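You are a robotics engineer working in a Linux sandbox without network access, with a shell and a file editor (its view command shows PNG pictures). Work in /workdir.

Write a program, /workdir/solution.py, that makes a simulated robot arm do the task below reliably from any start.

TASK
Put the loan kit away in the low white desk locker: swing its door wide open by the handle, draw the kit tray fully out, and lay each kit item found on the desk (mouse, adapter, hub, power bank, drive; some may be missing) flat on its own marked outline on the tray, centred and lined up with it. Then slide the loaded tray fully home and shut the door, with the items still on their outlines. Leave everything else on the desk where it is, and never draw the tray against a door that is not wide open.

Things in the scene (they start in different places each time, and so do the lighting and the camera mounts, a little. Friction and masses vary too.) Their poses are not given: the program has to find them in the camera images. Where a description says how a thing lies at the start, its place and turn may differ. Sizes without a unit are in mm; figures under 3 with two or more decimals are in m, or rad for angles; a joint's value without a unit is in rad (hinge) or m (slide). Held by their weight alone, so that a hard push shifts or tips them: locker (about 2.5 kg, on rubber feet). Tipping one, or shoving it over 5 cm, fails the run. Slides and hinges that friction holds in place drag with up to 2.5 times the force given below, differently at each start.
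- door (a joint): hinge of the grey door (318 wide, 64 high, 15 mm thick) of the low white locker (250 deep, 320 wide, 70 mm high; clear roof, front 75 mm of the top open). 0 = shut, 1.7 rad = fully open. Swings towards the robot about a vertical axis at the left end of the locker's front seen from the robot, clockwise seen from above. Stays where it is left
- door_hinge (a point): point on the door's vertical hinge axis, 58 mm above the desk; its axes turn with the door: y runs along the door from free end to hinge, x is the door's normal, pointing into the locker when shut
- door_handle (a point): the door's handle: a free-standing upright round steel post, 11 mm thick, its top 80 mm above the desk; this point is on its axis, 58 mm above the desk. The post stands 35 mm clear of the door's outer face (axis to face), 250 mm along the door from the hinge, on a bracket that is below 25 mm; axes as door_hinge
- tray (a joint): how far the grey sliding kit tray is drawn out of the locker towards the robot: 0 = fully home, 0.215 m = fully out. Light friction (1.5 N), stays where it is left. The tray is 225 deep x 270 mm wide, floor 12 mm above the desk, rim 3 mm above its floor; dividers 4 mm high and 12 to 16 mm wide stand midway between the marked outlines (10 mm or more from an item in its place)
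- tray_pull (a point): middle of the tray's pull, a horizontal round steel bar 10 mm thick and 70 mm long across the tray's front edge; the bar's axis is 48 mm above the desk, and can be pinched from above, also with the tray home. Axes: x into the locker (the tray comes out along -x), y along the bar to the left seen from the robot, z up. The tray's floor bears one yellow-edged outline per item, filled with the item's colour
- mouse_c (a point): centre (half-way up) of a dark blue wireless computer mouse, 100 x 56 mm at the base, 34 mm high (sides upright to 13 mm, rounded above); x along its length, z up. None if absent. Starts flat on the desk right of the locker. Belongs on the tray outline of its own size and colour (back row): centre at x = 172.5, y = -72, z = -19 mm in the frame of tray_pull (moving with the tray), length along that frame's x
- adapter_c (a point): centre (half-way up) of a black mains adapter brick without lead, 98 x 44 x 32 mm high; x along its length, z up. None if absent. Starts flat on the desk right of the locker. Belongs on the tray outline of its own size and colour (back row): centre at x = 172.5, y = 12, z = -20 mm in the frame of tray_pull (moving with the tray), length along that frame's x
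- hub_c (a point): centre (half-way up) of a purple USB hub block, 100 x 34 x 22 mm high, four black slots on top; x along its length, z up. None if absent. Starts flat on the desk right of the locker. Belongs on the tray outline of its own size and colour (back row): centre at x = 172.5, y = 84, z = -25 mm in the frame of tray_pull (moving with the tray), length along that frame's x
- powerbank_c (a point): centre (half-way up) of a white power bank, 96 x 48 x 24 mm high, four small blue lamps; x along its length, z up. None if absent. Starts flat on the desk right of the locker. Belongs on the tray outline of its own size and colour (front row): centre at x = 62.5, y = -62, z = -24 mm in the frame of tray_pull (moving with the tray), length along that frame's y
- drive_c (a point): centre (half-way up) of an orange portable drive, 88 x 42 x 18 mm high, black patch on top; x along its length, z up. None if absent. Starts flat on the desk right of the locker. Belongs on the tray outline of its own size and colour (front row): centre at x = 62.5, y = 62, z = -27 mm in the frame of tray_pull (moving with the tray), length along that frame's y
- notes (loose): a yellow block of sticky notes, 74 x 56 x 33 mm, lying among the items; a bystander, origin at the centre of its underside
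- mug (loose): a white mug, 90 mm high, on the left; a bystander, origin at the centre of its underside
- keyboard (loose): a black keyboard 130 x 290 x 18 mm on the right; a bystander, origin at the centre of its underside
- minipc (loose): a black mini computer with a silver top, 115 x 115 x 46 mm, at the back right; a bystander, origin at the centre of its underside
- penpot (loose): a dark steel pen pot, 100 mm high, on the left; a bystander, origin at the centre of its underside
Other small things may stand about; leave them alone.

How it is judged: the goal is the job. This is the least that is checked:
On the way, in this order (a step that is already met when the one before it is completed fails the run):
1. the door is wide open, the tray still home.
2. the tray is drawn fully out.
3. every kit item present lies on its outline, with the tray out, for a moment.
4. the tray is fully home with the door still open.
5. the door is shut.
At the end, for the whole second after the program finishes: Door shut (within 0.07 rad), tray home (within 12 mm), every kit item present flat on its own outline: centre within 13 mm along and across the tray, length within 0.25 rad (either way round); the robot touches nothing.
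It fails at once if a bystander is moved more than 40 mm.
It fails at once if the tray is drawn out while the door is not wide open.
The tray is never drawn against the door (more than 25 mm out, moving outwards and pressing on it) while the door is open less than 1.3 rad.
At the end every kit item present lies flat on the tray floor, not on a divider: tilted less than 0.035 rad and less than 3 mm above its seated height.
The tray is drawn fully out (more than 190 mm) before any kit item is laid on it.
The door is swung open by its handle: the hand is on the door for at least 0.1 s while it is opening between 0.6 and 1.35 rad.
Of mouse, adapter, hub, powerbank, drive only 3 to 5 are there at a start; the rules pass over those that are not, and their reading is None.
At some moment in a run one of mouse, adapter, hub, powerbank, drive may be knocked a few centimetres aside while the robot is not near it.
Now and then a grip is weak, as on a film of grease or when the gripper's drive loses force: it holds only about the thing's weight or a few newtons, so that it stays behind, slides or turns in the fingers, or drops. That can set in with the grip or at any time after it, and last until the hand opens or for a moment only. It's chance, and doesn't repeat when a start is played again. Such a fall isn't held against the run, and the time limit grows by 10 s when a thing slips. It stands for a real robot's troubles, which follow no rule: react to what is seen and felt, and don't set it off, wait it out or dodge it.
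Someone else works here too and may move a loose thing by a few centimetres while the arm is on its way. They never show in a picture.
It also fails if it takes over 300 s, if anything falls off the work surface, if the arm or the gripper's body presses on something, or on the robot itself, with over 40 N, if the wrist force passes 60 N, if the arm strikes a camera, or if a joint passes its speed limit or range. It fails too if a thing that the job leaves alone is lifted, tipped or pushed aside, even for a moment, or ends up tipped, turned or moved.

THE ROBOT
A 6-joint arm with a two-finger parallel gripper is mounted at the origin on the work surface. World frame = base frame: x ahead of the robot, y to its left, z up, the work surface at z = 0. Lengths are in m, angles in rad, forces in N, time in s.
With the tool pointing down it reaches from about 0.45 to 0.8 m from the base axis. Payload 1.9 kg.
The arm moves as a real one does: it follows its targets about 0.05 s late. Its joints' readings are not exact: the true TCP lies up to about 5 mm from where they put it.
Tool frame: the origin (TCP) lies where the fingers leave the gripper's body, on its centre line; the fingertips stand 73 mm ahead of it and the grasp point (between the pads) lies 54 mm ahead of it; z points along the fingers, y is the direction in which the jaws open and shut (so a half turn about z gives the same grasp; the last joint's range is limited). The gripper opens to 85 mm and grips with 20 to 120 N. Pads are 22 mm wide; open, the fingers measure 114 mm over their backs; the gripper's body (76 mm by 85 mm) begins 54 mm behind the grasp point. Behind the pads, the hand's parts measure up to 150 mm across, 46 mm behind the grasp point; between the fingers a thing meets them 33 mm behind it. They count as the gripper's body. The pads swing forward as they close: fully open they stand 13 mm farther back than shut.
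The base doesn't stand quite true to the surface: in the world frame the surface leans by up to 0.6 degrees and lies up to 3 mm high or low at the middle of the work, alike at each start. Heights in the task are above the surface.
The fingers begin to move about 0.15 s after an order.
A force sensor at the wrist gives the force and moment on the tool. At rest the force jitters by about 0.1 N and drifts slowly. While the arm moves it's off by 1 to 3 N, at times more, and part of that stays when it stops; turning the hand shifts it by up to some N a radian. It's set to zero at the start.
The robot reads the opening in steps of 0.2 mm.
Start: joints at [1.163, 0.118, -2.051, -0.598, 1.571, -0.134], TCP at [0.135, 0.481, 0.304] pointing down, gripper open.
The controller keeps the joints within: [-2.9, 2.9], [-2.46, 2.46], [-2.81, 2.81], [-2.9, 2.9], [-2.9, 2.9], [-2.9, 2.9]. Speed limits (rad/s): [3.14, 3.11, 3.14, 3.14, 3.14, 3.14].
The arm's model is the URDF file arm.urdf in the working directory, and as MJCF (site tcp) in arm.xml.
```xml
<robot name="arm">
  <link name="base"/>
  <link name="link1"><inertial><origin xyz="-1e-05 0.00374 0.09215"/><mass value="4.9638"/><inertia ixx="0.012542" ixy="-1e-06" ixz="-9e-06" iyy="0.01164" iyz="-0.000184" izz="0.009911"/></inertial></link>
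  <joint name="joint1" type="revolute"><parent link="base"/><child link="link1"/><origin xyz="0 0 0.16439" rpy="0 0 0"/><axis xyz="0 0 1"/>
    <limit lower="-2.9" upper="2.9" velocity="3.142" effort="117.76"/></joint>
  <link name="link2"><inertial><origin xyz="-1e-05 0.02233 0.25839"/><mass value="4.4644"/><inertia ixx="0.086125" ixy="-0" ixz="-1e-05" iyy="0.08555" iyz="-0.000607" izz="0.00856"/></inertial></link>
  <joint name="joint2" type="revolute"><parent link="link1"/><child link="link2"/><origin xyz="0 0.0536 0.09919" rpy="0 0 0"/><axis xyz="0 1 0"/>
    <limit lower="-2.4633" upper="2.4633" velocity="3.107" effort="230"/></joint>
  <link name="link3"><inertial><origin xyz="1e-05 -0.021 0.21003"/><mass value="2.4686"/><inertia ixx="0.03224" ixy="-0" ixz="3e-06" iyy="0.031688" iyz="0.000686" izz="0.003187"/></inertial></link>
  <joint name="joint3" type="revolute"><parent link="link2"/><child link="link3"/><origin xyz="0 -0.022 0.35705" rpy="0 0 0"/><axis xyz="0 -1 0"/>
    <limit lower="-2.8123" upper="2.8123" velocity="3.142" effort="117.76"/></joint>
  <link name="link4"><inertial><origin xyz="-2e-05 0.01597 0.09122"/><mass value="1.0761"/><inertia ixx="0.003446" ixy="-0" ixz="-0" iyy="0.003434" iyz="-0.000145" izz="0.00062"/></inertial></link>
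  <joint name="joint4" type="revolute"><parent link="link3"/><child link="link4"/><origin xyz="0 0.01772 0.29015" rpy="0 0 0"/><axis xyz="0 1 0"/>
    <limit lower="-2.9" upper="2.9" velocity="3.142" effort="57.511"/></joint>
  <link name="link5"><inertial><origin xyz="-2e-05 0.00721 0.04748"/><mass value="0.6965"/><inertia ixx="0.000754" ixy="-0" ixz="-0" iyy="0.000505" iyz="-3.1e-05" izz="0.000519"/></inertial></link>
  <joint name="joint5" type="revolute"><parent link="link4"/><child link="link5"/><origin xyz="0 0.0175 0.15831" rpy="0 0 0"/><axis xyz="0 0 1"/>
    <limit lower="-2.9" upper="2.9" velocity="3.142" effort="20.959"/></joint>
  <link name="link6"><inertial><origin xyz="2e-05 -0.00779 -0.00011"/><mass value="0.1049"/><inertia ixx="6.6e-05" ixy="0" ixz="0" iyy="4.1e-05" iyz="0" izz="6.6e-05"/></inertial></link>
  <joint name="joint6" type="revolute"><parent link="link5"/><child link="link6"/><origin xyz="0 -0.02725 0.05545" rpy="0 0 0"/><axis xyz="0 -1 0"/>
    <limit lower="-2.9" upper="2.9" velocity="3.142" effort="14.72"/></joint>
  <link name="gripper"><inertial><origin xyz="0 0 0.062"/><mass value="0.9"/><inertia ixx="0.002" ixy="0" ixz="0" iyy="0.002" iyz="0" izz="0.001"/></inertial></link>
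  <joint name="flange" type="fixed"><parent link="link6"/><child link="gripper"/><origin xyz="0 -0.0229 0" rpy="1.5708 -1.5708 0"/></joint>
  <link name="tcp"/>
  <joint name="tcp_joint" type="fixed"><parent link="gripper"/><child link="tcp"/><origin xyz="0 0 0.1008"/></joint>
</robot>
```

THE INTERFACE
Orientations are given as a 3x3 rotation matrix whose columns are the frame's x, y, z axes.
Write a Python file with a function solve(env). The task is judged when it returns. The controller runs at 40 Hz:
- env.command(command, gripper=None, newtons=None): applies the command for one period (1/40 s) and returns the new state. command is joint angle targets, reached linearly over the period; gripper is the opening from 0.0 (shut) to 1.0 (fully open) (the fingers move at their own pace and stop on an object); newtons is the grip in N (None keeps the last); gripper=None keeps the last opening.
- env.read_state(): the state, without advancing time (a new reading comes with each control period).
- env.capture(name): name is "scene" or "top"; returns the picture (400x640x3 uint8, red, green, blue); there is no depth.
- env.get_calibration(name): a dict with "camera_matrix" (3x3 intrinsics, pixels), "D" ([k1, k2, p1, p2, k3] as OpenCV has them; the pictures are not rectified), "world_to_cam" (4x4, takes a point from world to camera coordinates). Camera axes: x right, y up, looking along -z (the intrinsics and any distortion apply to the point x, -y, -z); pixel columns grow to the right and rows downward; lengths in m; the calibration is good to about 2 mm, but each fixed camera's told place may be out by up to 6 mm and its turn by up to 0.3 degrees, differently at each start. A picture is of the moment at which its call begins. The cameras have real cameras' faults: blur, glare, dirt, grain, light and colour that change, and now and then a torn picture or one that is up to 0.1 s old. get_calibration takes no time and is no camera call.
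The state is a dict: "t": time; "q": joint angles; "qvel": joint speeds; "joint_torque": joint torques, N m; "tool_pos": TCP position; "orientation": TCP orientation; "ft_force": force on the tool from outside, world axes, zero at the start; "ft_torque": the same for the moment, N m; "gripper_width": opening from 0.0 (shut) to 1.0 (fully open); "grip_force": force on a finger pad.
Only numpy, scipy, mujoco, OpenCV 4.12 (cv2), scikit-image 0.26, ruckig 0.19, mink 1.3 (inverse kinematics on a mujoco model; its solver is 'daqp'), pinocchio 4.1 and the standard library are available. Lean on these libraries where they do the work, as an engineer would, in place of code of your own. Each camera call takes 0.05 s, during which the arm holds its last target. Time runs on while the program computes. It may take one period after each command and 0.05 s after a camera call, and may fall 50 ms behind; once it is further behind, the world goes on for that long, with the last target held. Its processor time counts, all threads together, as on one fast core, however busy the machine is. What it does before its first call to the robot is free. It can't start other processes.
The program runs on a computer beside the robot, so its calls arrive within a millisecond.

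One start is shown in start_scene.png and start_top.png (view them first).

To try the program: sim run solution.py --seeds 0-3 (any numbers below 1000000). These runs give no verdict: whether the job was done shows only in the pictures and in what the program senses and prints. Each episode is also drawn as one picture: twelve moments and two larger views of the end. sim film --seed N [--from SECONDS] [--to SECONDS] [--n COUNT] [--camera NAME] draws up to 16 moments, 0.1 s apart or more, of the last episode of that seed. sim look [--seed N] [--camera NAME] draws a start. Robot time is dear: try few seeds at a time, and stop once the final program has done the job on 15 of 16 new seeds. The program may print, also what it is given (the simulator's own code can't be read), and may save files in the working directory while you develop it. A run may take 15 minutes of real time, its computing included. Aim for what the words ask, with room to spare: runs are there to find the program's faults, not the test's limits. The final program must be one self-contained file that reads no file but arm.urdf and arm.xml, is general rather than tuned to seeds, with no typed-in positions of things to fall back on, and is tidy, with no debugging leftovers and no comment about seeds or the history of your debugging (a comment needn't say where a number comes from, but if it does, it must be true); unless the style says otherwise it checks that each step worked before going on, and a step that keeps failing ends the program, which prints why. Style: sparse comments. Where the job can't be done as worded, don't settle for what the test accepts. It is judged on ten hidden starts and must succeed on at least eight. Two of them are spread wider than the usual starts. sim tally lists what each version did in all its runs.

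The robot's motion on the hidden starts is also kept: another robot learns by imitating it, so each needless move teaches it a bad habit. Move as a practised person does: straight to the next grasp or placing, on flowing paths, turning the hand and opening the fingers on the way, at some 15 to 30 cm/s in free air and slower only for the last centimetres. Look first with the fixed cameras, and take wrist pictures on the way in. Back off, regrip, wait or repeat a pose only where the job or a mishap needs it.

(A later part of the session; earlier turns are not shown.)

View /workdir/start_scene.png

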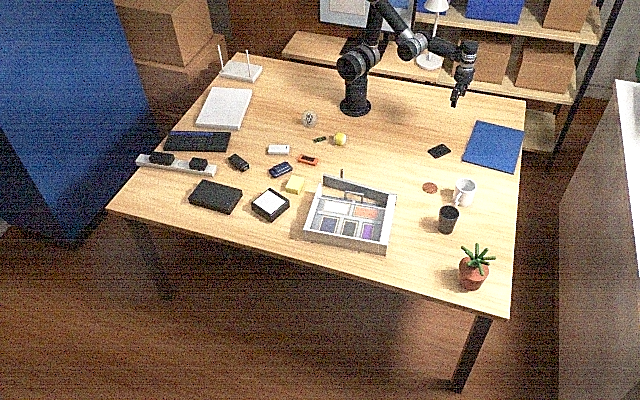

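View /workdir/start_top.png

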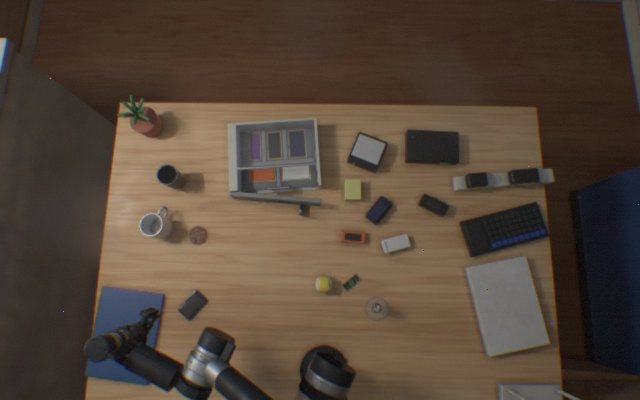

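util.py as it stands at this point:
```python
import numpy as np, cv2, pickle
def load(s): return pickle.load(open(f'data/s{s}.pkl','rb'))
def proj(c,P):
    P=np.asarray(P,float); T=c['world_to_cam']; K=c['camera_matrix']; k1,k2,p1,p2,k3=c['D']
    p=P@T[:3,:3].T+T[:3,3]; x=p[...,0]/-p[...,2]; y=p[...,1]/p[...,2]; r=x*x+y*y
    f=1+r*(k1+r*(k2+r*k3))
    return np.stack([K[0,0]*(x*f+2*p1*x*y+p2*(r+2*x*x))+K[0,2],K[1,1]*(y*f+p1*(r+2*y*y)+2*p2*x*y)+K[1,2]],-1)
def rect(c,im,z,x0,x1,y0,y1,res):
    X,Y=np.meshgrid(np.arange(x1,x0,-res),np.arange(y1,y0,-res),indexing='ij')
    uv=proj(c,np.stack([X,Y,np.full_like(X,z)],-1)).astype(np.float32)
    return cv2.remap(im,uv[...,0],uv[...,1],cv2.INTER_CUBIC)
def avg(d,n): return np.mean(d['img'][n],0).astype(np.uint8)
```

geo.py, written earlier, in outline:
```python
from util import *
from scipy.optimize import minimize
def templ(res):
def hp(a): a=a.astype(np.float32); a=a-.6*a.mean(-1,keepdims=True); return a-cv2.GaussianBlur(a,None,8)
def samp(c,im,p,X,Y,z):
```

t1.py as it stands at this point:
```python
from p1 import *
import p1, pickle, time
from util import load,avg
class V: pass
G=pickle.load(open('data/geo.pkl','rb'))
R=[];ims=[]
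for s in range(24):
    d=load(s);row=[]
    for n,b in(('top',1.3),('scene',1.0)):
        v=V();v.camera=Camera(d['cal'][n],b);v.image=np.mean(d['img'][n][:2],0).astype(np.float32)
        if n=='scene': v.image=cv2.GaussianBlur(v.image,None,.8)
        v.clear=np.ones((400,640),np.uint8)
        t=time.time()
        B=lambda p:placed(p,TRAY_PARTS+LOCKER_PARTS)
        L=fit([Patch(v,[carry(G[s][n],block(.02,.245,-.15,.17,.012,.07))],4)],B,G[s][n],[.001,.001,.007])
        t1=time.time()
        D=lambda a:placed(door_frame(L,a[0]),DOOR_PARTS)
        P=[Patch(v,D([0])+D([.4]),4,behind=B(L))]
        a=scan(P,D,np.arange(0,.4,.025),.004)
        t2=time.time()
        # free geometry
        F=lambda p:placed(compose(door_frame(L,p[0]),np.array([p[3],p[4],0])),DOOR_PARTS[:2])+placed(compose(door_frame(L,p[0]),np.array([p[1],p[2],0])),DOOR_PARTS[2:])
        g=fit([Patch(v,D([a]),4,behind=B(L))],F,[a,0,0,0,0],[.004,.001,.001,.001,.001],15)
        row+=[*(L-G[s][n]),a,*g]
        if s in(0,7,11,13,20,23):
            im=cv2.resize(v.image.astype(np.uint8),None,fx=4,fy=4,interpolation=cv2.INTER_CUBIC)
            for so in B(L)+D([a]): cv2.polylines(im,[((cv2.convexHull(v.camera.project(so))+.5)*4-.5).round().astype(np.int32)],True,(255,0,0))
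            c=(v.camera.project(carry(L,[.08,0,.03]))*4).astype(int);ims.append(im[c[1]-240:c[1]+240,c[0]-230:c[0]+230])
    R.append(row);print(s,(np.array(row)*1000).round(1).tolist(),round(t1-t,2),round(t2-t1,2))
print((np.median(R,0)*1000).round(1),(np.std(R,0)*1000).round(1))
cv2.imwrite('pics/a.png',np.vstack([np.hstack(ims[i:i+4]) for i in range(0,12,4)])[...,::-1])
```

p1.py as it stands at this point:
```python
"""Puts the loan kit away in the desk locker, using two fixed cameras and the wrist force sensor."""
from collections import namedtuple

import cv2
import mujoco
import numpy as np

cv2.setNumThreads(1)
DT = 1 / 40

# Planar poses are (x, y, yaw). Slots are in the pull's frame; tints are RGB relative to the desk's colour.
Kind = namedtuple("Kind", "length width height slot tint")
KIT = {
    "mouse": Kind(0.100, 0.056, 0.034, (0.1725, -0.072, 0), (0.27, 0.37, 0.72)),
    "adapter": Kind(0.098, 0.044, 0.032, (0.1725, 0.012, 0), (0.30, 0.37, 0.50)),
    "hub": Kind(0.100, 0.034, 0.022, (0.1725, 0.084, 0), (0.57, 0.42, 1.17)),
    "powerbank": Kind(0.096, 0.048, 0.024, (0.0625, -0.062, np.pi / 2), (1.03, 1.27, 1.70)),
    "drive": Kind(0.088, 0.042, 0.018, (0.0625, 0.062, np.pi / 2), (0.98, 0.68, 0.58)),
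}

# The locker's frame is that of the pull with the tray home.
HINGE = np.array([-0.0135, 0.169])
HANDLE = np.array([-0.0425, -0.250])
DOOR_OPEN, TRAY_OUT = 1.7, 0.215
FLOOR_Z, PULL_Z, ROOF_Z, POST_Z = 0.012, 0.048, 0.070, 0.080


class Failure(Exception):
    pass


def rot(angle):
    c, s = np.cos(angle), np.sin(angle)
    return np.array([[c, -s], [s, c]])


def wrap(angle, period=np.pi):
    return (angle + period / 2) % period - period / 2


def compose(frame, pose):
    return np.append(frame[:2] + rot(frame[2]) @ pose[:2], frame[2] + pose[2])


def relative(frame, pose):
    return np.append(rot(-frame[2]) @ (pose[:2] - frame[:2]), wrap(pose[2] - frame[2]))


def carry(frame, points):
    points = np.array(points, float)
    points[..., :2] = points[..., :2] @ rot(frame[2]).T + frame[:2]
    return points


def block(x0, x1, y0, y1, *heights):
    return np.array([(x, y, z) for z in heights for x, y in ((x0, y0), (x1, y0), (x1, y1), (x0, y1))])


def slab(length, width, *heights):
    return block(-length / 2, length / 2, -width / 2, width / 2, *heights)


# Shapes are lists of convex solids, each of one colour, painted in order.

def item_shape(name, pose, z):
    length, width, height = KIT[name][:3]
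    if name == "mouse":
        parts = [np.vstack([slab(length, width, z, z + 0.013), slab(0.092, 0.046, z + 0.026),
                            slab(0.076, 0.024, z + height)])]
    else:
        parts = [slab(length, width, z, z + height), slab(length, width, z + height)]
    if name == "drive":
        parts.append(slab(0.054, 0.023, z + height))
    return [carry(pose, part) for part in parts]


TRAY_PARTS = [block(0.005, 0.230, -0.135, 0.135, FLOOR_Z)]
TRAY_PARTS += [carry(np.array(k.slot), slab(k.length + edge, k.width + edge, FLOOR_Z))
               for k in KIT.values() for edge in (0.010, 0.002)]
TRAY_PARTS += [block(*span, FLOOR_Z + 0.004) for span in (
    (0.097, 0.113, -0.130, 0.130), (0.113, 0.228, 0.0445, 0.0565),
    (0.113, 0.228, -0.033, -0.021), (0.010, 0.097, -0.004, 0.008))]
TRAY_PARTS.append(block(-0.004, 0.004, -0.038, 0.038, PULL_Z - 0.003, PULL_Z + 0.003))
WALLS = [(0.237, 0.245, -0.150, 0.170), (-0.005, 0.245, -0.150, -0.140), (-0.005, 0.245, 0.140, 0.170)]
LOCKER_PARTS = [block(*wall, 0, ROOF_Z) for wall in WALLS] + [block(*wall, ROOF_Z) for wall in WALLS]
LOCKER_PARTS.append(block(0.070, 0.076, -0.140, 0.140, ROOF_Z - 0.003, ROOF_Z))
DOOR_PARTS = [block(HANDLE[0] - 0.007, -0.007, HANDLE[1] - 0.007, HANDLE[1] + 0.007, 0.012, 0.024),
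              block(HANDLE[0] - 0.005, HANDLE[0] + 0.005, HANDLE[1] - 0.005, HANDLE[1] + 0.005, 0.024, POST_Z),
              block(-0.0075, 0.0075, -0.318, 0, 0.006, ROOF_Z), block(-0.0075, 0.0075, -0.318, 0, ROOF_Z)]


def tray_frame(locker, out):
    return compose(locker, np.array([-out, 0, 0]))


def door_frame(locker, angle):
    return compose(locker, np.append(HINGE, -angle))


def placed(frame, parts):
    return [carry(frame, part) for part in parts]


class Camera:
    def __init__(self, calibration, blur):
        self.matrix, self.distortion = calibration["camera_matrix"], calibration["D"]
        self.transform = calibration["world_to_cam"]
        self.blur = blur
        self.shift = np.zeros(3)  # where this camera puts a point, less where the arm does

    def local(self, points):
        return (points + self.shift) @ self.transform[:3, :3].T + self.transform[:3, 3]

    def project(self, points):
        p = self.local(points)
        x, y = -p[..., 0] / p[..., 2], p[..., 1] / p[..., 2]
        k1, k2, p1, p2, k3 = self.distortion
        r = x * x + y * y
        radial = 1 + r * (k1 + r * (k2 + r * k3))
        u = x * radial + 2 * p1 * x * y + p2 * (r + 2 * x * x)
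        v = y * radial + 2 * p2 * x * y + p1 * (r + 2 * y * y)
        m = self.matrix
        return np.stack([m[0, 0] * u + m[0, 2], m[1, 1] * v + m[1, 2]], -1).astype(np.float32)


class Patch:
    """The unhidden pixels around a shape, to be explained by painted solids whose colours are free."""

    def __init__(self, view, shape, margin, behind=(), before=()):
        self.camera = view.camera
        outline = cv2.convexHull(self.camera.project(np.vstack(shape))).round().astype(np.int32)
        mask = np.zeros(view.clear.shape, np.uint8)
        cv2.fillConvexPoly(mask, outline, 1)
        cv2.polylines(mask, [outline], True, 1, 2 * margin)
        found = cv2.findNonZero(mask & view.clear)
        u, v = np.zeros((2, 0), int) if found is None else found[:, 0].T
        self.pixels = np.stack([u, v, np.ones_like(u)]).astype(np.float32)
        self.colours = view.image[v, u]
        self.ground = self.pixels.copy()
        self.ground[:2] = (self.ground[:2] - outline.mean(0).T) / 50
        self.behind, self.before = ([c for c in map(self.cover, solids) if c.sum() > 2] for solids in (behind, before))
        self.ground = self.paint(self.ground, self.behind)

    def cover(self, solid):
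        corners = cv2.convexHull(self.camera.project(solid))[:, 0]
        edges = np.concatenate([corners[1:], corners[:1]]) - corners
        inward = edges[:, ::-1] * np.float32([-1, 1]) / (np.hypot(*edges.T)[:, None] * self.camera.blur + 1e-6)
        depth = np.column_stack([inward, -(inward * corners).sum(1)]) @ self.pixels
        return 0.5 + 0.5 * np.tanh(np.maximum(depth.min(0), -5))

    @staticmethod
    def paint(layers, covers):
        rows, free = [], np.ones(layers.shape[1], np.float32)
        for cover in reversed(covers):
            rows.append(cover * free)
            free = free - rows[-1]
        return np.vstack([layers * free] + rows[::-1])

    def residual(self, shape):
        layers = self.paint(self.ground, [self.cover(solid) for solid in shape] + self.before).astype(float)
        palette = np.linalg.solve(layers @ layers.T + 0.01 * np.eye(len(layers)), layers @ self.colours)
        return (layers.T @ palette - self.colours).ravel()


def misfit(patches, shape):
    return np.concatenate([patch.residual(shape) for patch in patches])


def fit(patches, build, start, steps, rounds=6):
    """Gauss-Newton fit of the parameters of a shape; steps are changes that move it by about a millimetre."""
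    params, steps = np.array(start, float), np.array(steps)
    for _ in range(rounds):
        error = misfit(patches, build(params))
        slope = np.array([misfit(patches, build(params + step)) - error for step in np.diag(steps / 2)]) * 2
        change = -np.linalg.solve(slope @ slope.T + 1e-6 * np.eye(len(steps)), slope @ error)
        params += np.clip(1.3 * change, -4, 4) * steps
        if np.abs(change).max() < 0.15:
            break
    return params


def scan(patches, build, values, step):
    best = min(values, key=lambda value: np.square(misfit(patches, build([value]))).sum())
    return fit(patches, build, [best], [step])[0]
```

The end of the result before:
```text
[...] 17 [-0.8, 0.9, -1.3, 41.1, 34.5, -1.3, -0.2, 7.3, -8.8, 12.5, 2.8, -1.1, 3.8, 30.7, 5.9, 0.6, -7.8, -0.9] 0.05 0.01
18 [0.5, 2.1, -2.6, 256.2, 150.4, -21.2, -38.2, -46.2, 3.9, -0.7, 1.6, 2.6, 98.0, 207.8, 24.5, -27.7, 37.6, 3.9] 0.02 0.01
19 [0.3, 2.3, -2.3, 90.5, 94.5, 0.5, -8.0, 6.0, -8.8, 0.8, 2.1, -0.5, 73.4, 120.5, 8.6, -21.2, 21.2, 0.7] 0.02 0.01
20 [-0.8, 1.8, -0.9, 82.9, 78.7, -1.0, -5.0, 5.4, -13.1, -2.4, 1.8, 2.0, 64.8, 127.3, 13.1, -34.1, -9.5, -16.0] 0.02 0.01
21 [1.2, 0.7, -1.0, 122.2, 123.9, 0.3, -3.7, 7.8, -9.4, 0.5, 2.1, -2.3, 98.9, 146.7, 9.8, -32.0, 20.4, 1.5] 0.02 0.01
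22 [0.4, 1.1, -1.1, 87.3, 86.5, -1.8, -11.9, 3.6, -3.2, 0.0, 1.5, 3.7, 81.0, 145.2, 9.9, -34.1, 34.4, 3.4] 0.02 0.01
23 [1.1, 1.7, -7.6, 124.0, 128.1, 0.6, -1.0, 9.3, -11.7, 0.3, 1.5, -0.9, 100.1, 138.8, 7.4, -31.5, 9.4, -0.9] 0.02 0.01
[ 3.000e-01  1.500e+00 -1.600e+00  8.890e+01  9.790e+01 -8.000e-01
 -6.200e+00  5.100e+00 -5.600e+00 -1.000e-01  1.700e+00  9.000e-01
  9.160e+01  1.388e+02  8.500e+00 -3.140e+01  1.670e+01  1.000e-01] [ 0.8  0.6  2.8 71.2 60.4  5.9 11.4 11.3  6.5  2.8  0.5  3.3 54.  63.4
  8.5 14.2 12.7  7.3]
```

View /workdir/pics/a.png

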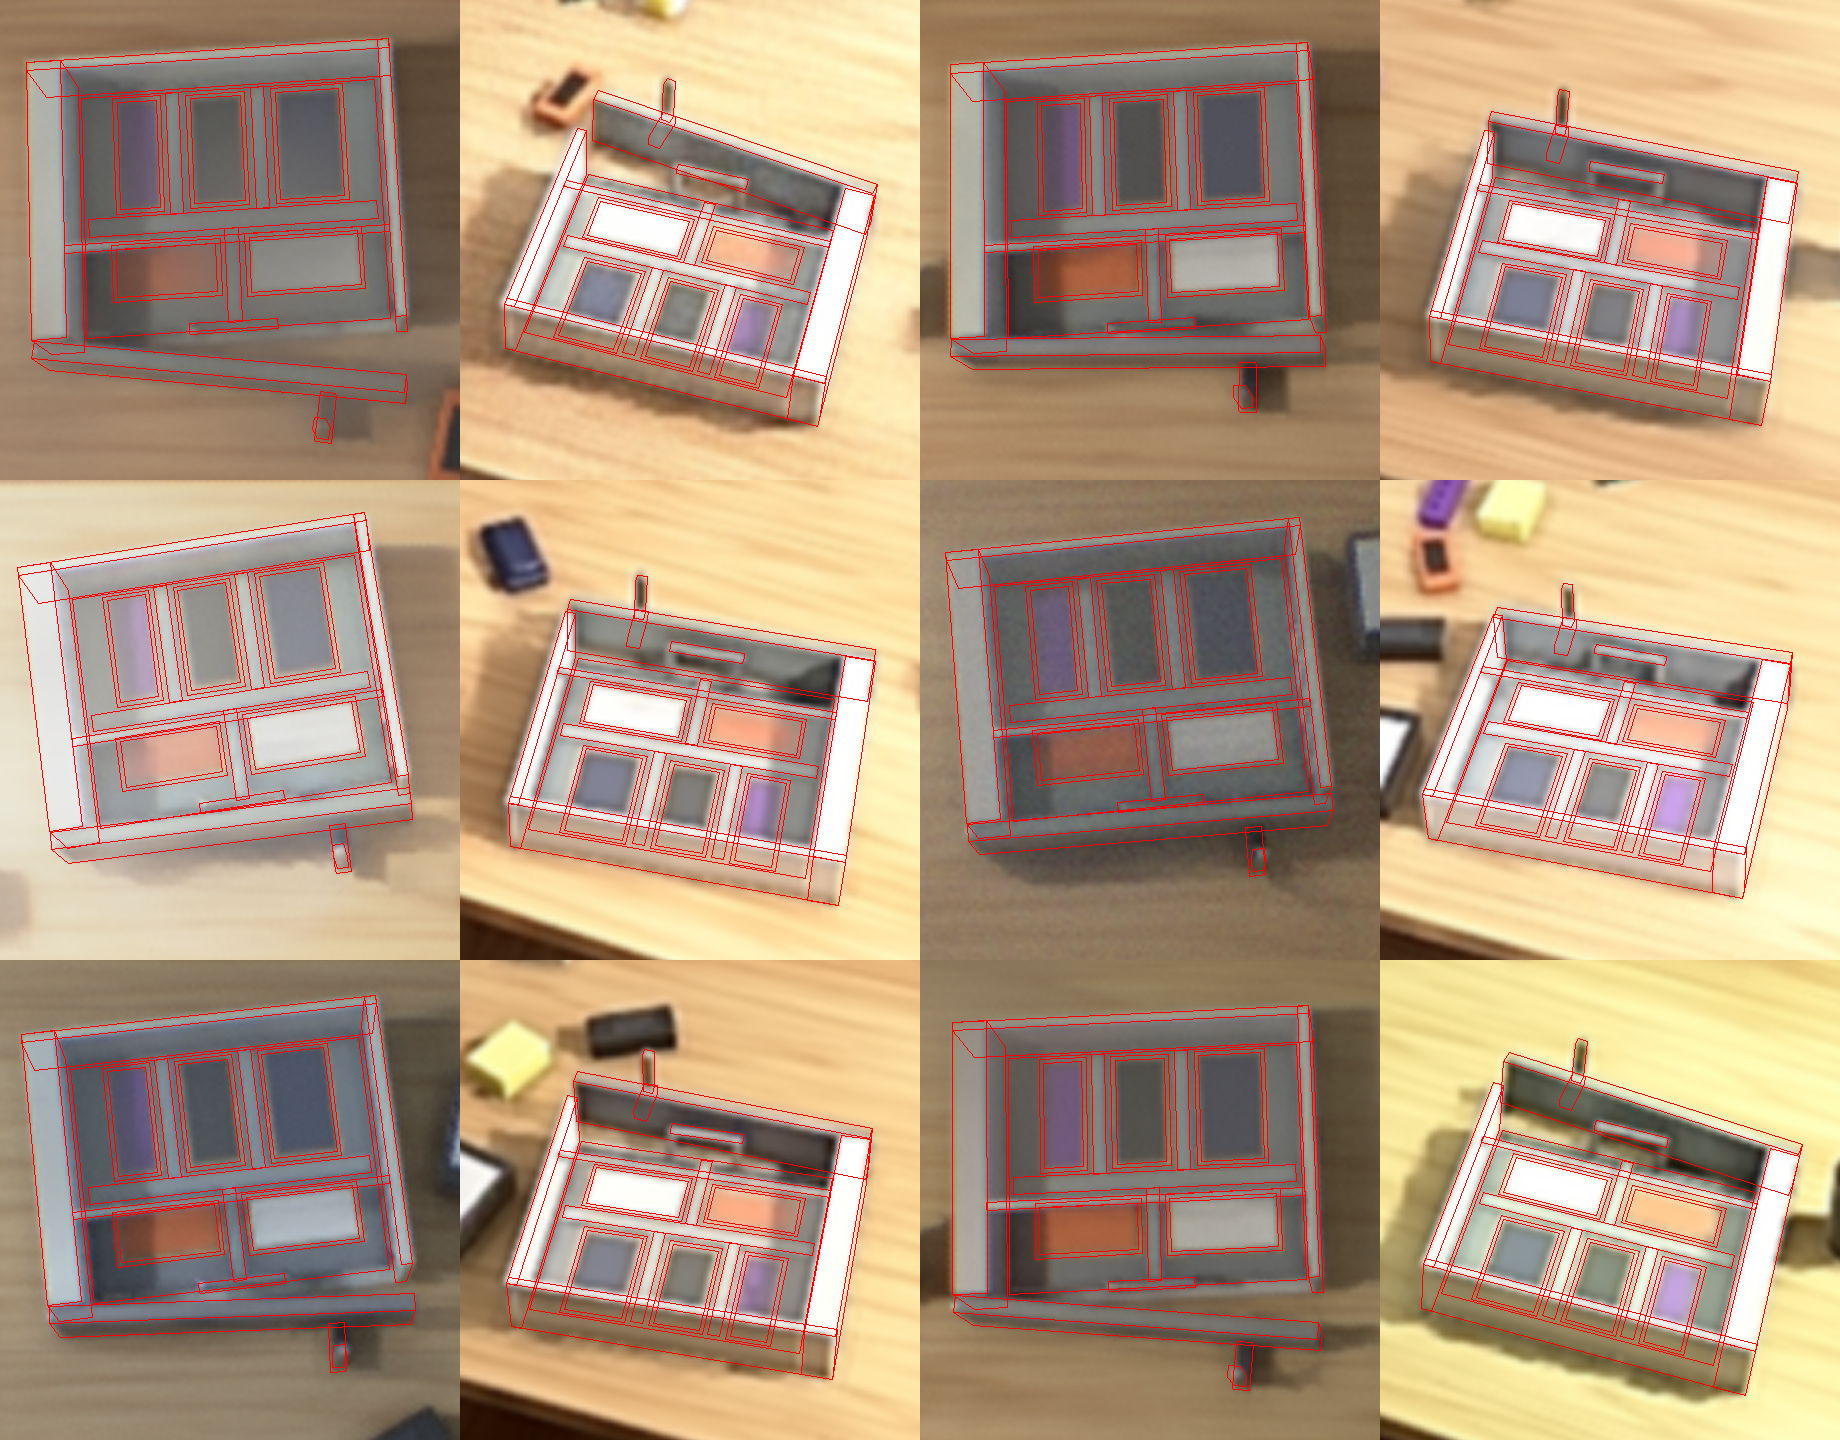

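```bash
cd /workdir; cat > t1.py <<'E'
from p1 import *
import p1, pickle, time,sys
from util import load,avg
class V: pass
G=pickle.load(open('data/geo.pkl','rb'))
def feat(im,w): return (np.log(im+30)@np.float32([[-1,0,1],[-.5,1,-.5],[w/3]*3]).T)*100
def parts(g):
    dx,zt,hx,hy,ln=g
    return [block(hx-.007,dx-.007,hy-.007,hy+.007,.012,.024),block(hx-.005,hx+.005,hy-.005,hy+.005,.024,.08),block(dx-.0075,dx+.0075,-ln,0,zt-.064,zt),block(dx-.0075,dx+.0075,-ln,0,zt)]
g=np.array([0,.068,-.04,-.25,.318])
for w in (.15,.35):
  S=[];R=[]
  for s in range(24):
    d=load(s);row=[];vs=[]
    for n,b in(('top',1.3),('scene',1.0)):
        v=V();v.camera=Camera(d['cal'][n],b);im=np.mean(d['img'][n][:2],0).astype(np.float32)
        if n=='scene': im=cv2.GaussianBlur(im,None,.8)
        v.image=feat(im,w)
        v.clear=np.ones((400,640),np.uint8)
        B=lambda p:placed(p,TRAY_PARTS+LOCKER_PARTS)
        L=fit([Patch(v,[carry(G[s][n],block(.02,.245,-.15,.17,.012,.07))],4)],B,G[s][n],[.001,.001,.007])
        D=lambda a:placed(door_frame(L,a[0]),parts(g))
        P=[Patch(v,D([0])+D([.4]),4,behind=B(L))]
        a=scan(P,D,np.arange(0,.4,.025),.004)
        row+=[*(L-G[s][n]),a]
        if n=='top':L0=L
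        else: v.camera.shift=carry(L,[.1,0,0])-carry(L0,[.1,0,0]);row+=[L[2]-L0[2]]
        vs.append(v)
    L=L0;a=row[3]
    S.append([L,a,[Patch(v,D([a]),4,behind=B(L)) for v in vs]])
    R.append(row);print(s,(np.array(row)*1000).round(1).tolist())
  print((np.median(R,0)*1000).round(1),(np.std(R,0)*1000).round(1))
  from scipy.optimize import minimize
  gg=g.copy()
  for it in range(5):
    for e in S: e[1]=fit(e[2],lambda a:placed(door_frame(e[0],a[0]),parts(gg)),[e[1]],[.004])[0]
    f=lambda x:np.concatenate([misfit(e[2],placed(door_frame(e[0],e[1]),parts(x))) for e in S])
    for k in range(2):
        r=f(gg);J=np.array([(f(gg+h)-r)/.0005 for h in np.eye(5)*.0005]);gg=gg-1.3*np.linalg.solve(J@J.T,J@r)
  print('geom',gg*1000,[round(e[1]*1000) for e in S])
E
OPENBLAS_NUM_THREADS=1 python3 t1.py
```

```text
0 [-0.5, -0.2, -3.1, 146.2, 1.6, 0.6, 5.3, 187.5, 10.0]
1 [-0.9, -0.0, -7.5, 33.4, -1.1, -1.3, 0.7, 32.2, 14.1]
2 [0.5, -1.0, 1.8, 118.4, 1.3, 1.7, 1.6, 146.8, 2.0]
3 [0.0, 1.2, -3.9, 2.6, 0.3, 2.2, 1.8, -4.7, 2.3]
4 [-0.1, 0.2, -0.9, 123.1, 0.1, 2.0, 2.6, 148.4, 8.3]
5 [-0.3, 0.7, -3.8, 7.8, -1.9, 1.5, -3.5, -12.6, 11.5]
6 [-0.2, -0.1, -1.2, 191.7, -2.0, 0.5, 7.2, 197.0, -0.5]
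7 [0.2, -0.5, -1.8, 25.7, 1.8, 1.2, 0.9, 41.3, -2.7]
8 [0.3, -0.3, 0.6, 175.4, 0.4, 1.4, -1.0, 206.3, -3.9]
9 [0.8, 0.4, -1.2, 178.6, 0.7, 1.0, -1.1, 204.5, 7.7]
10 [-0.2, -0.0, -1.3, 101.2, -1.8, 1.9, 2.5, 102.7, 6.7]
11 [-0.7, 0.7, -0.3, 25.6, -0.4, 0.9, 3.0, 24.7, 4.1]
12 [-0.5, 0.5, -10.5, 35.3, -1.0, -0.3, 3.6, 49.3, 8.2]
13 [0.1, 0.3, -2.0, -0.1, -0.8, 3.6, -5.5, -13.5, -6.4]
14 [0.3, 0.4, -2.2, 126.2, -1.6, 0.6, -1.1, 129.7, 6.3]
15 [-0.2, 0.8, -4.4, 118.0, -1.4, 0.6, -2.7, 104.5, 2.8]
16 [-0.8, 0.1, -2.2, 129.5, -2.5, 0.6, -7.3, 102.1, 0.9]
17 [0.1, 0.0, -3.2, 21.5, -0.2, 1.2, -1.9, 34.0, 1.1]
18 [0.1, 0.9, -2.7, 141.7, -1.5, 0.1, 0.1, 149.6, 3.0]
19 [0.1, -0.1, -0.4, 88.2, 1.9, 1.5, 1.1, 123.1, 1.3]
20 [-0.3, -0.2, 0.4, 42.1, -1.5, 1.7, 0.3, 102.5, -4.7]
21 [0.5, 0.1, -2.5, 121.4, 1.8, -0.3, 5.2, 124.9, 13.2]
22 [0.2, 0.1, -1.2, 55.2, -0.3, 0.6, 7.7, 99.5, 8.1]
23 [0.4, 0.6, -7.4, 124.6, 0.4, 1.0, -1.6, 145.2, 5.1]
[ 0.000e+00  1.000e-01 -2.100e+00  1.096e+02 -4.000e-01  1.000e+00
  8.000e-01  1.036e+02  3.500e+00] [ 0.4  0.5  2.7 59.3  1.3  1.   3.6 66.9  5.4]
geom [   4.36456683   70.61895256  -28.34529575 -251.23248588  312.52648449] [172, 47, 137, 13, 142, 2, 209, 49, 195, 196, 116, 38, 71, 0, 140, 131, 144, 42, 158, 109, 101, 136, 95, 143]
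0 [-0.2, 0.1, -2.4, 147.8, 1.4, 1.4, 2.9, 173.2, 6.9]
1 [-0.5, -0.1, -5.8, 43.4, -0.5, -0.7, -0.6, 36.3, 11.1]
2 [0.6, -0.3, 1.0, 117.7, 1.2, 1.8, 0.6, 121.6, 1.8]
3 [0.0, 1.5, -3.9, 5.9, 0.3, 2.0, 2.6, -5.6, 3.0]
4 [-0.2, 0.7, -1.7, 120.9, -0.2, 2.4, 0.6, 117.4, 7.1]
5 [-0.2, 0.9, -3.2, 7.1, -1.5, 1.4, -1.7, -15.1, 12.6]
6 [-0.3, 0.2, -1.5, 191.7, -1.8, 0.9, 6.9, 191.8, -0.5]
7 [0.3, -0.1, -2.1, 30.1, 1.7, 1.5, 0.4, 41.6, -2.9]
8 [0.3, 0.1, 0.3, 174.9, 0.2, 1.9, -2.0, 175.3, -4.6]
9 [0.9, 0.8, -1.7, 181.3, 0.8, 1.5, -2.3, 198.2, 7.1]
10 [-0.3, 0.3, -1.9, 101.7, -2.1, 2.0, 1.0, 92.7, 5.7]
11 [-0.7, 0.9, 0.1, 27.3, -0.6, 1.3, 2.2, 20.0, 2.9]
12 [-0.2, 0.7, -9.7, 51.8, -0.6, 0.4, 2.3, 50.4, 6.2]
13 [0.4, 0.6, -1.7, 4.1, -0.1, 2.4, 0.6, -12.3, -0.5]
14 [0.4, 0.7, -2.0, 127.3, -1.5, 1.1, -2.4, 123.2, 4.8]
15 [-0.2, 0.9, -4.2, 116.3, -1.4, 0.9, -2.3, 99.7, 3.0]
16 [-0.7, 0.4, -2.2, 128.2, -2.4, 1.1, -6.4, 102.1, 1.8]
17 [-0.0, 0.3, -3.2, 24.6, 0.7, 1.2, -0.9, -6.8, 2.1]
18 [0.1, 1.2, -3.0, 142.2, -1.4, 0.6, -0.3, 143.9, 2.8]
19 [0.1, 0.4, -1.1, 88.1, 1.6, 1.9, -1.1, 98.1, -0.2]
20 [-0.4, 0.2, -0.2, 75.7, -1.8, 1.8, -0.4, 80.8, -4.8]
21 [0.6, 0.2, -2.1, 120.8, 1.1, 1.1, -0.3, 114.7, 7.3]
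22 [0.2, 0.3, -1.2, 57.5, -0.0, 1.0, 4.9, 89.8, 5.4]
23 [0.4, 0.8, -7.4, 124.2, 0.4, 1.3, -2.3, 123.4, 4.4]
[  0.    0.4  -2.  109.   -0.2   1.3  -0.3  98.9   3. ] [ 0.4  0.4  2.3 56.8  1.2  0.7  2.7 63.2  4.3]
geom [   3.36889685   68.62910765  -31.67351636 -251.72346062  313.53505247] [170, 56, 131, 14, 133, 11, 205, 54, 189, 192, 112, 35, 73, 6, 137, 128, 140, 41, 154, 104, 94, 132, 96, 137]
```

```bash
cd /workdir; cat > t2.py <<'E'
from geo import *
from p1 import door_frame
G=pickle.load(open('data/geo.pkl','rb'))
A=np.array([147,36,118,4,122,7,192,28,175,180,101,26,45,2,127,117,129,23,142,88,70,121,70,124])/1000
GX,GY=np.meshgrid(np.arange(.04,-.08,-.0004),np.arange(.03,-.34,-.0004),indexing='ij')
rows=[]
for z in(.02,.068,.08):
  row=[]
  for n in('top','scene'):
    m=np.mean([samp(load(s)['cal'][n],avg(load(s),n),door_frame(G[s][n],A[s]),GX,GY,z) for s in range(24) if A[s]>.1],0).astype(np.uint8)
    for x in range(-70,40,10): cv2.putText(m,'- %d'%x,(760,int((40-x)*2.5)+4),0,.35,(0,0,0));cv2.putText(m,'- %d'%x,(0,int((40-x)*2.5)+4),0,.35,(0,0,0))
    for y in range(-330,30,10): u=int((30-y)*2.5);cv2.line(m,(u,290),(u,300),(0,0,0));y%50 or cv2.putText(m,'%d'%y,(u-12,285),0,.35,(0,0,0))
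    cv2.drawMarker(m,(700,206),(255,0,0),0,8);cv2.drawMarker(m,(75,100),(255,0,0),0,8)
    row.append(m)
  rows.append(np.hstack(row))
cv2.imwrite('pics/a.png',np.vstack(rows)[...,::-1])
E
python3 t2.py
```

View /workdir/pics/a.png

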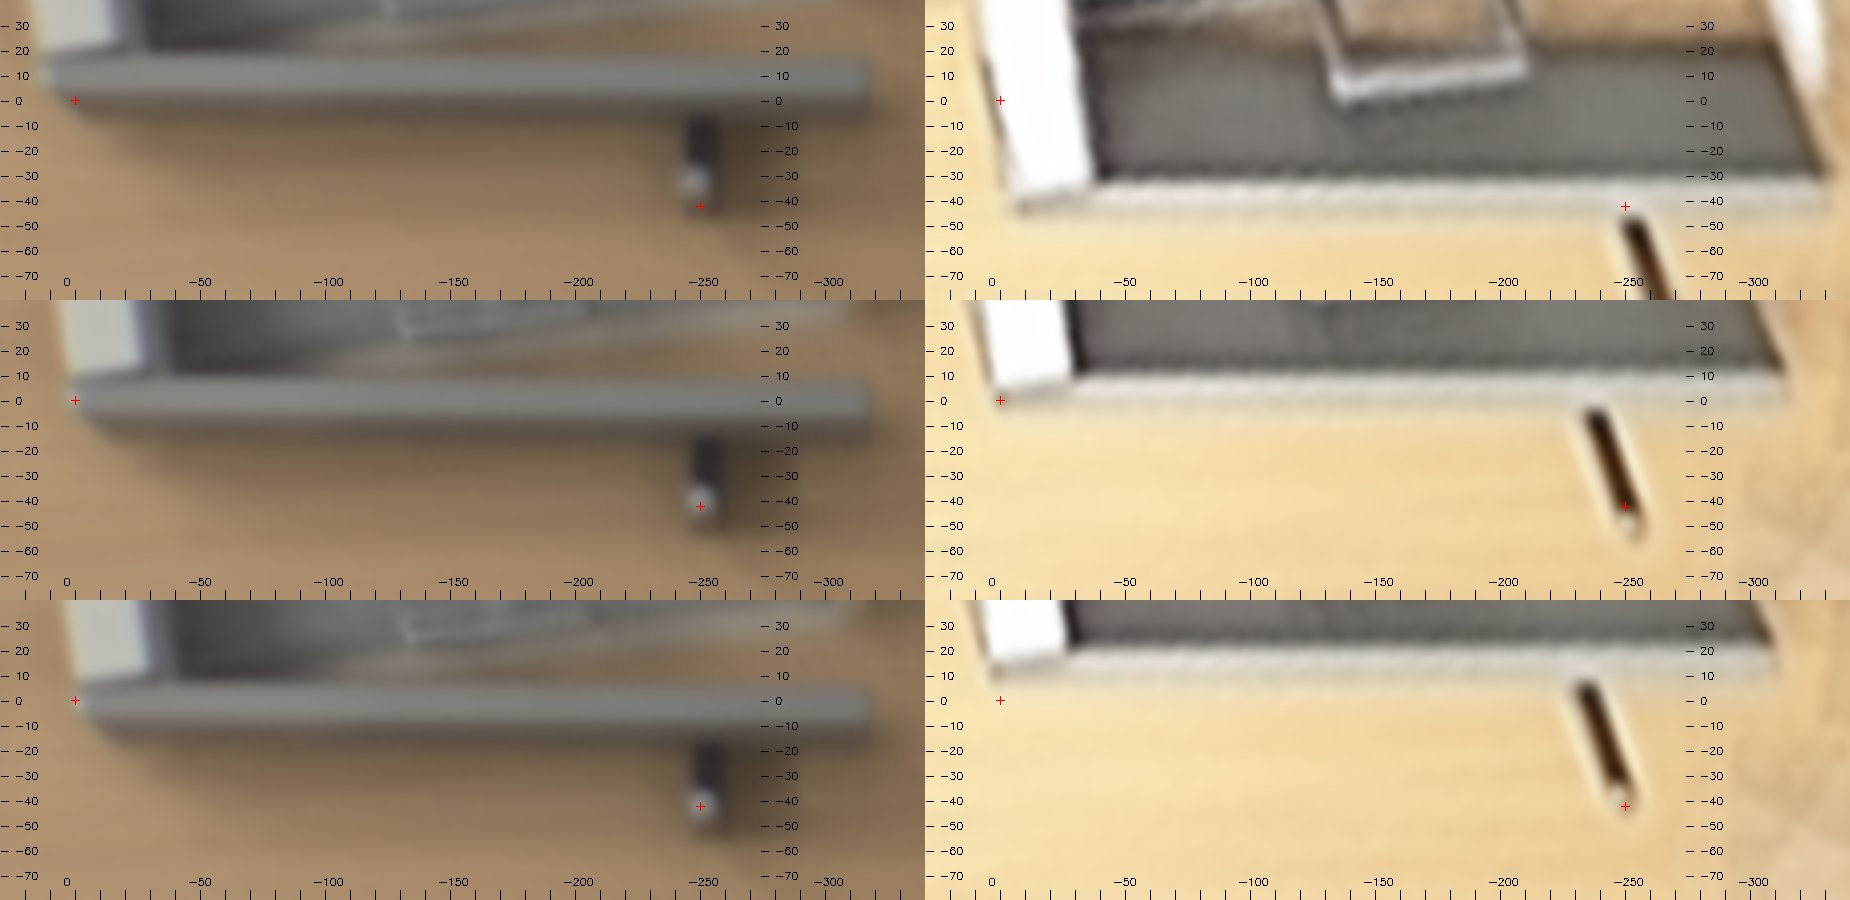

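```bash
cd /workdir; sed -i 's/block(-0.0075, 0.0075, -0.318, 0, 0.006, ROOF_Z), block(-0.0075, 0.0075, -0.318, 0, ROOF_Z)/block(-0.0075, 0.0075, -0.318, 0, 0.002, 0.066), block(-0.0075, 0.0075, -0.318, 0, 0.066)/' p1.py
cat > t3.py <<'E'
from p1 import *
import pickle
from util import load,avg
G=pickle.load(open('data/geo.pkl','rb'))
def feat(im,w=.3): return (np.log(im+30)@np.float32([[-1,0,1],[-.5,1,-.5],[w/3]*3]).T)*100
res=.004
X,Y=np.meshgrid(np.arange(.25,.8,res),np.arange(-.55,-.03,res),indexing='ij')
k=np.arange(-18,19)*res;KX,KY=np.meshgrid(k,k,indexing='ij')
def kern(n,a):
    u=abs(KX*np.cos(a)+KY*np.sin(a));v=abs(-KX*np.sin(a)+KY*np.cos(a));d=np.maximum(u-KIT[n].length/2,v-KIT[n].width/2)
    i=(d<-.002)&~((n=='drive')&(u<.029)&(v<.013));r=(d>.005)&(d<.015)
    return (i/i.sum()-r/r.sum()).astype(np.float32),i,r
L={};ST={n:[] for n in KIT}
for s in range(24):
    d=load(s);R={}
    for n in('top','scene'):
        c=Camera(d['cal'][n],1);c.shift[:2]=G[s][n][:2]-G[s]['top'][:2];uv=c.project(np.stack([X,Y,X*0+.022],-1))
        R[n]=cv2.remap(cv2.GaussianBlur(avg(d,n).astype(np.float32),None,.8 if n=='scene' else .3),uv,None,1)
    t=R['top']/np.median(R['top'],(0,1));o={}
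    for n in KIT:
        p=np.exp(-np.square((t-KIT[n].tint)/(np.array(KIT[n].tint)+.3)).sum(-1)/.05).astype(np.float32)
        b=max((cv2.minMaxLoc(cv2.filter2D(p,-1,kern(n,a)[0]))[1::2]+(a,) for a in np.arange(0,np.pi,np.pi/18)))
        j,i=b[1]
        if b[0]>.3 and 18<=i<X.shape[0]-18 and 18<=j<X.shape[1]-18:
            o[n]=(X[i,j],Y[i,j],b[2]);_,a,r=kern(n,b[2]);row=[s,b[0]*100]
            for c in R:
                f=feat(R[c]);g=np.median(f,(0,1));f=f[i-18:i+19,j-18:j+19];row+=list(np.median(f[a],0)-g)
            ST[n].append(row+[X[i,j]*1000,Y[i,j]*1000])
    print(s,[np.median(feat(R[c]),(0,1)).round() for c in R],list(o))
for n in KIT: print(n);print(np.array(ST[n]).round().astype(int));print(np.median(ST[n],0).round())
E
python3 t3.py
```

```text
0 [array([-36.,   1., 148.], dtype=float32), array([-39.,   4., 162.], dtype=float32)] ['hub']
1 [array([-31.,   3., 153.], dtype=float32), array([-38.,   5., 161.], dtype=float32)] ['mouse', 'hub', 'drive']
2 [array([-40.,   4., 146.], dtype=float32), array([-43.,   6., 161.], dtype=float32)] ['mouse', 'hub', 'powerbank']
3 [array([-36.,   3., 148.], dtype=float32), array([-40.,   4., 161.], dtype=float32)] ['mouse', 'hub', 'drive']
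4 [array([-36.,   2., 146.], dtype=float32), array([-30.,   5., 164.], dtype=float32)] ['hub']
5 [array([-22.,   3., 153.], dtype=float32), array([-38.,   6., 162.], dtype=float32)] ['drive']
6 [array([-36.,   1., 147.], dtype=float32), array([-45.,   2., 156.], dtype=float32)] ['hub', 'powerbank', 'drive']
7 [array([-40.,   3., 148.], dtype=float32), array([-42.,   3., 158.], dtype=float32)] ['adapter', 'hub']
8 [array([-38.,   1., 145.], dtype=float32), array([-33.,   6., 164.], dtype=float32)] ['mouse', 'hub', 'powerbank', 'drive']
9 [array([-39.,   1., 156.], dtype=float32), array([-43.,   3., 161.], dtype=float32)] ['powerbank', 'drive']
10 [array([-37.,   2., 148.], dtype=float32), array([-41.,   4., 160.], dtype=float32)] ['mouse', 'drive']
11 [array([-33.,   3., 158.], dtype=float32), array([-43.,   3., 161.], dtype=float32)] ['powerbank', 'drive']
12 [array([-36.,   2., 149.], dtype=float32), array([-36.,   2., 160.], dtype=float32)] []
13 [array([-34.,   3., 145.], dtype=float32), array([-38.,   5., 162.], dtype=float32)] ['hub', 'powerbank', 'drive']
14 [array([-33.,   3., 149.], dtype=float32), array([-42.,   6., 159.], dtype=float32)] ['powerbank']
15 [array([-34.,   4., 147.], dtype=float32), array([-35.,   4., 157.], dtype=float32)] []
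16 [array([-38.,   4., 148.], dtype=float32), array([-28.,   2., 157.], dtype=float32)] ['drive']
17 [array([-34.,   3., 149.], dtype=float32), array([-14.,   6., 167.], dtype=float32)] ['mouse', 'hub']
18 [array([-36.,   4., 155.], dtype=float32), array([-42.,   6., 156.], dtype=float32)] ['drive']
19 [array([-36.,   2., 146.], dtype=float32), array([-39.,   4., 162.], dtype=float32)] ['mouse', 'adapter', 'hub', 'drive']
20 [array([-25.,   3., 148.], dtype=float32), array([-47.,   5., 158.], dtype=float32)] ['drive']
21 [array([-37.,   2., 148.], dtype=float32), array([-35.,   1., 154.], dtype=float32)] ['mouse', 'hub']
22 [array([-31.,   3., 147.], dtype=float32), array([-36.,   4., 156.], dtype=float32)] ['mouse', 'drive']
23 [array([-38.,   6., 146.], dtype=float32), array([-43.,  13., 161.], dtype=float32)] ['mouse', 'hub', 'drive']
mouse
[[   1   44   52  -11  -17   49  -12  -18  434 -346]
 [   2   43   52  -11  -16   38  -14  -17  510 -274]
 [   3   43   49  -11  -16   54  -18  -23  526 -274]
 [   8   47   53  -10  -15   53  -17  -20  514 -270]
 [  10   40   54  -11  -15   54  -15  -19  426 -338]
 [  17   42   52  -11  -16   28  -13  -14  482 -326]
 [  19   37   53   -9  -14   56  -13  -16  458 -326]
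 [  21   37   55  -10  -14   40   -6  -11  494 -266]
 [  22   32   52  -11  -14   56  -11  -17  602 -370]
 [  23   32   51  -12  -14   58  -14  -19  374 -290]]
[  14.   41.   52.  -11.  -15.   54.  -14.  -18.  488. -308.]
adapter
[[   7   70   36   -3  -18   32   -4  -23  446 -342]
 [  19   47   35   -2  -18   35   -4  -26  458 -462]]
[  13.   59.   35.   -3.  -18.   33.   -4.  -24.  452. -402.]
hub
[[   0   58   49  -34   -8   50  -44   -9  574 -290]
 [   1   58   49  -37   -8   41  -35  -10  550 -242]
 [   2   72   49  -36   -9   30  -32  -11  354 -362]
 [   3   68   48  -36   -8   42  -49  -13  430 -178]
 [   4   66   46  -35   -8   41  -51  -11  370 -442]
 [   6   77   49  -37   -9   46  -37  -10  554 -330]
 [   7   64   52  -39   -7   44  -38   -9  494 -118]
 [   8   71   50  -37   -7   43  -45   -8  506 -146]
 [  13   54   46  -32   -7   51  -49  -11  402 -266]
 [  17   53   49  -39   -7   20  -33   -4  622 -122]
 [  19   60   51  -38   -7   48  -40   -7  602 -142]
 [  21   48   51  -37   -6   41  -28   -6  658 -254]
 [  23   51   48  -38   -7   49  -45   -9  602 -266]]
[   7.   60.   49.  -37.   -7.   43.  -40.   -9.  550. -254.]
powerbank
[[   2   85   35   -3    7   39   -4    7  474 -394]
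 [   6   78   33   -1    5   36   -2    7  446 -334]
 [   8   67   33   -1    8   32   -6    5  678 -122]
 [   9   67   36   -1    9   42   -3    9  534 -350]
 [  11   75   30   -3    7   40   -3    8  558 -210]
 [  13   67   31   -2    8   37   -5    7  538 -362]
 [  14   60   31   -2    9   40   -5   10  330 -290]]
[   9.   67.   33.   -2.    8.   39.   -4.    7.  534. -334.]
drive
[[   1   59  -26  -11   -6  -16   -4   -4  442 -210]
 [   3   62  -23  -11   -8  -23   -7   -8  470 -414]
 [   5   46  -30  -11   -5  -16   -9   -7  554 -366]
 [   6   67  -23   -9   -7  -13   -7   -6  450 -198]
 [   8   67  -25   -9   -6  -19   -6   -4  626 -302]
 [   9   48  -27   -9   -5  -14   -5   -4  414 -258]
 [  10   41  -17  -10   -7  -15   -5   -7  594 -210]
 [  11   46  -23  -11   -6  -20   -8   -6  450 -326]
 [  13   43  -25  -10   -5  -12  -12  -10  502 -234]
 [  16   48  -25  -11   -6   -5   -1    0  410 -266]
 [  18   32  -20  -11   -6  -17   -8   -5  458 -382]
 [  19   47  -25  -10   -4  -11   -6   -2  430 -202]
 [  20   35  -14  -10   -6  -13   -4   -7  542 -302]
 [  22   57  -32  -11   -5  -15   -7   -6  558 -254]
 [  23   56  -29  -12   -5  -16   -8   -3  518 -358]]
[  11.   48.  -25.  -11.   -6.  -15.   -7.   -6.  470. -266.]
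```

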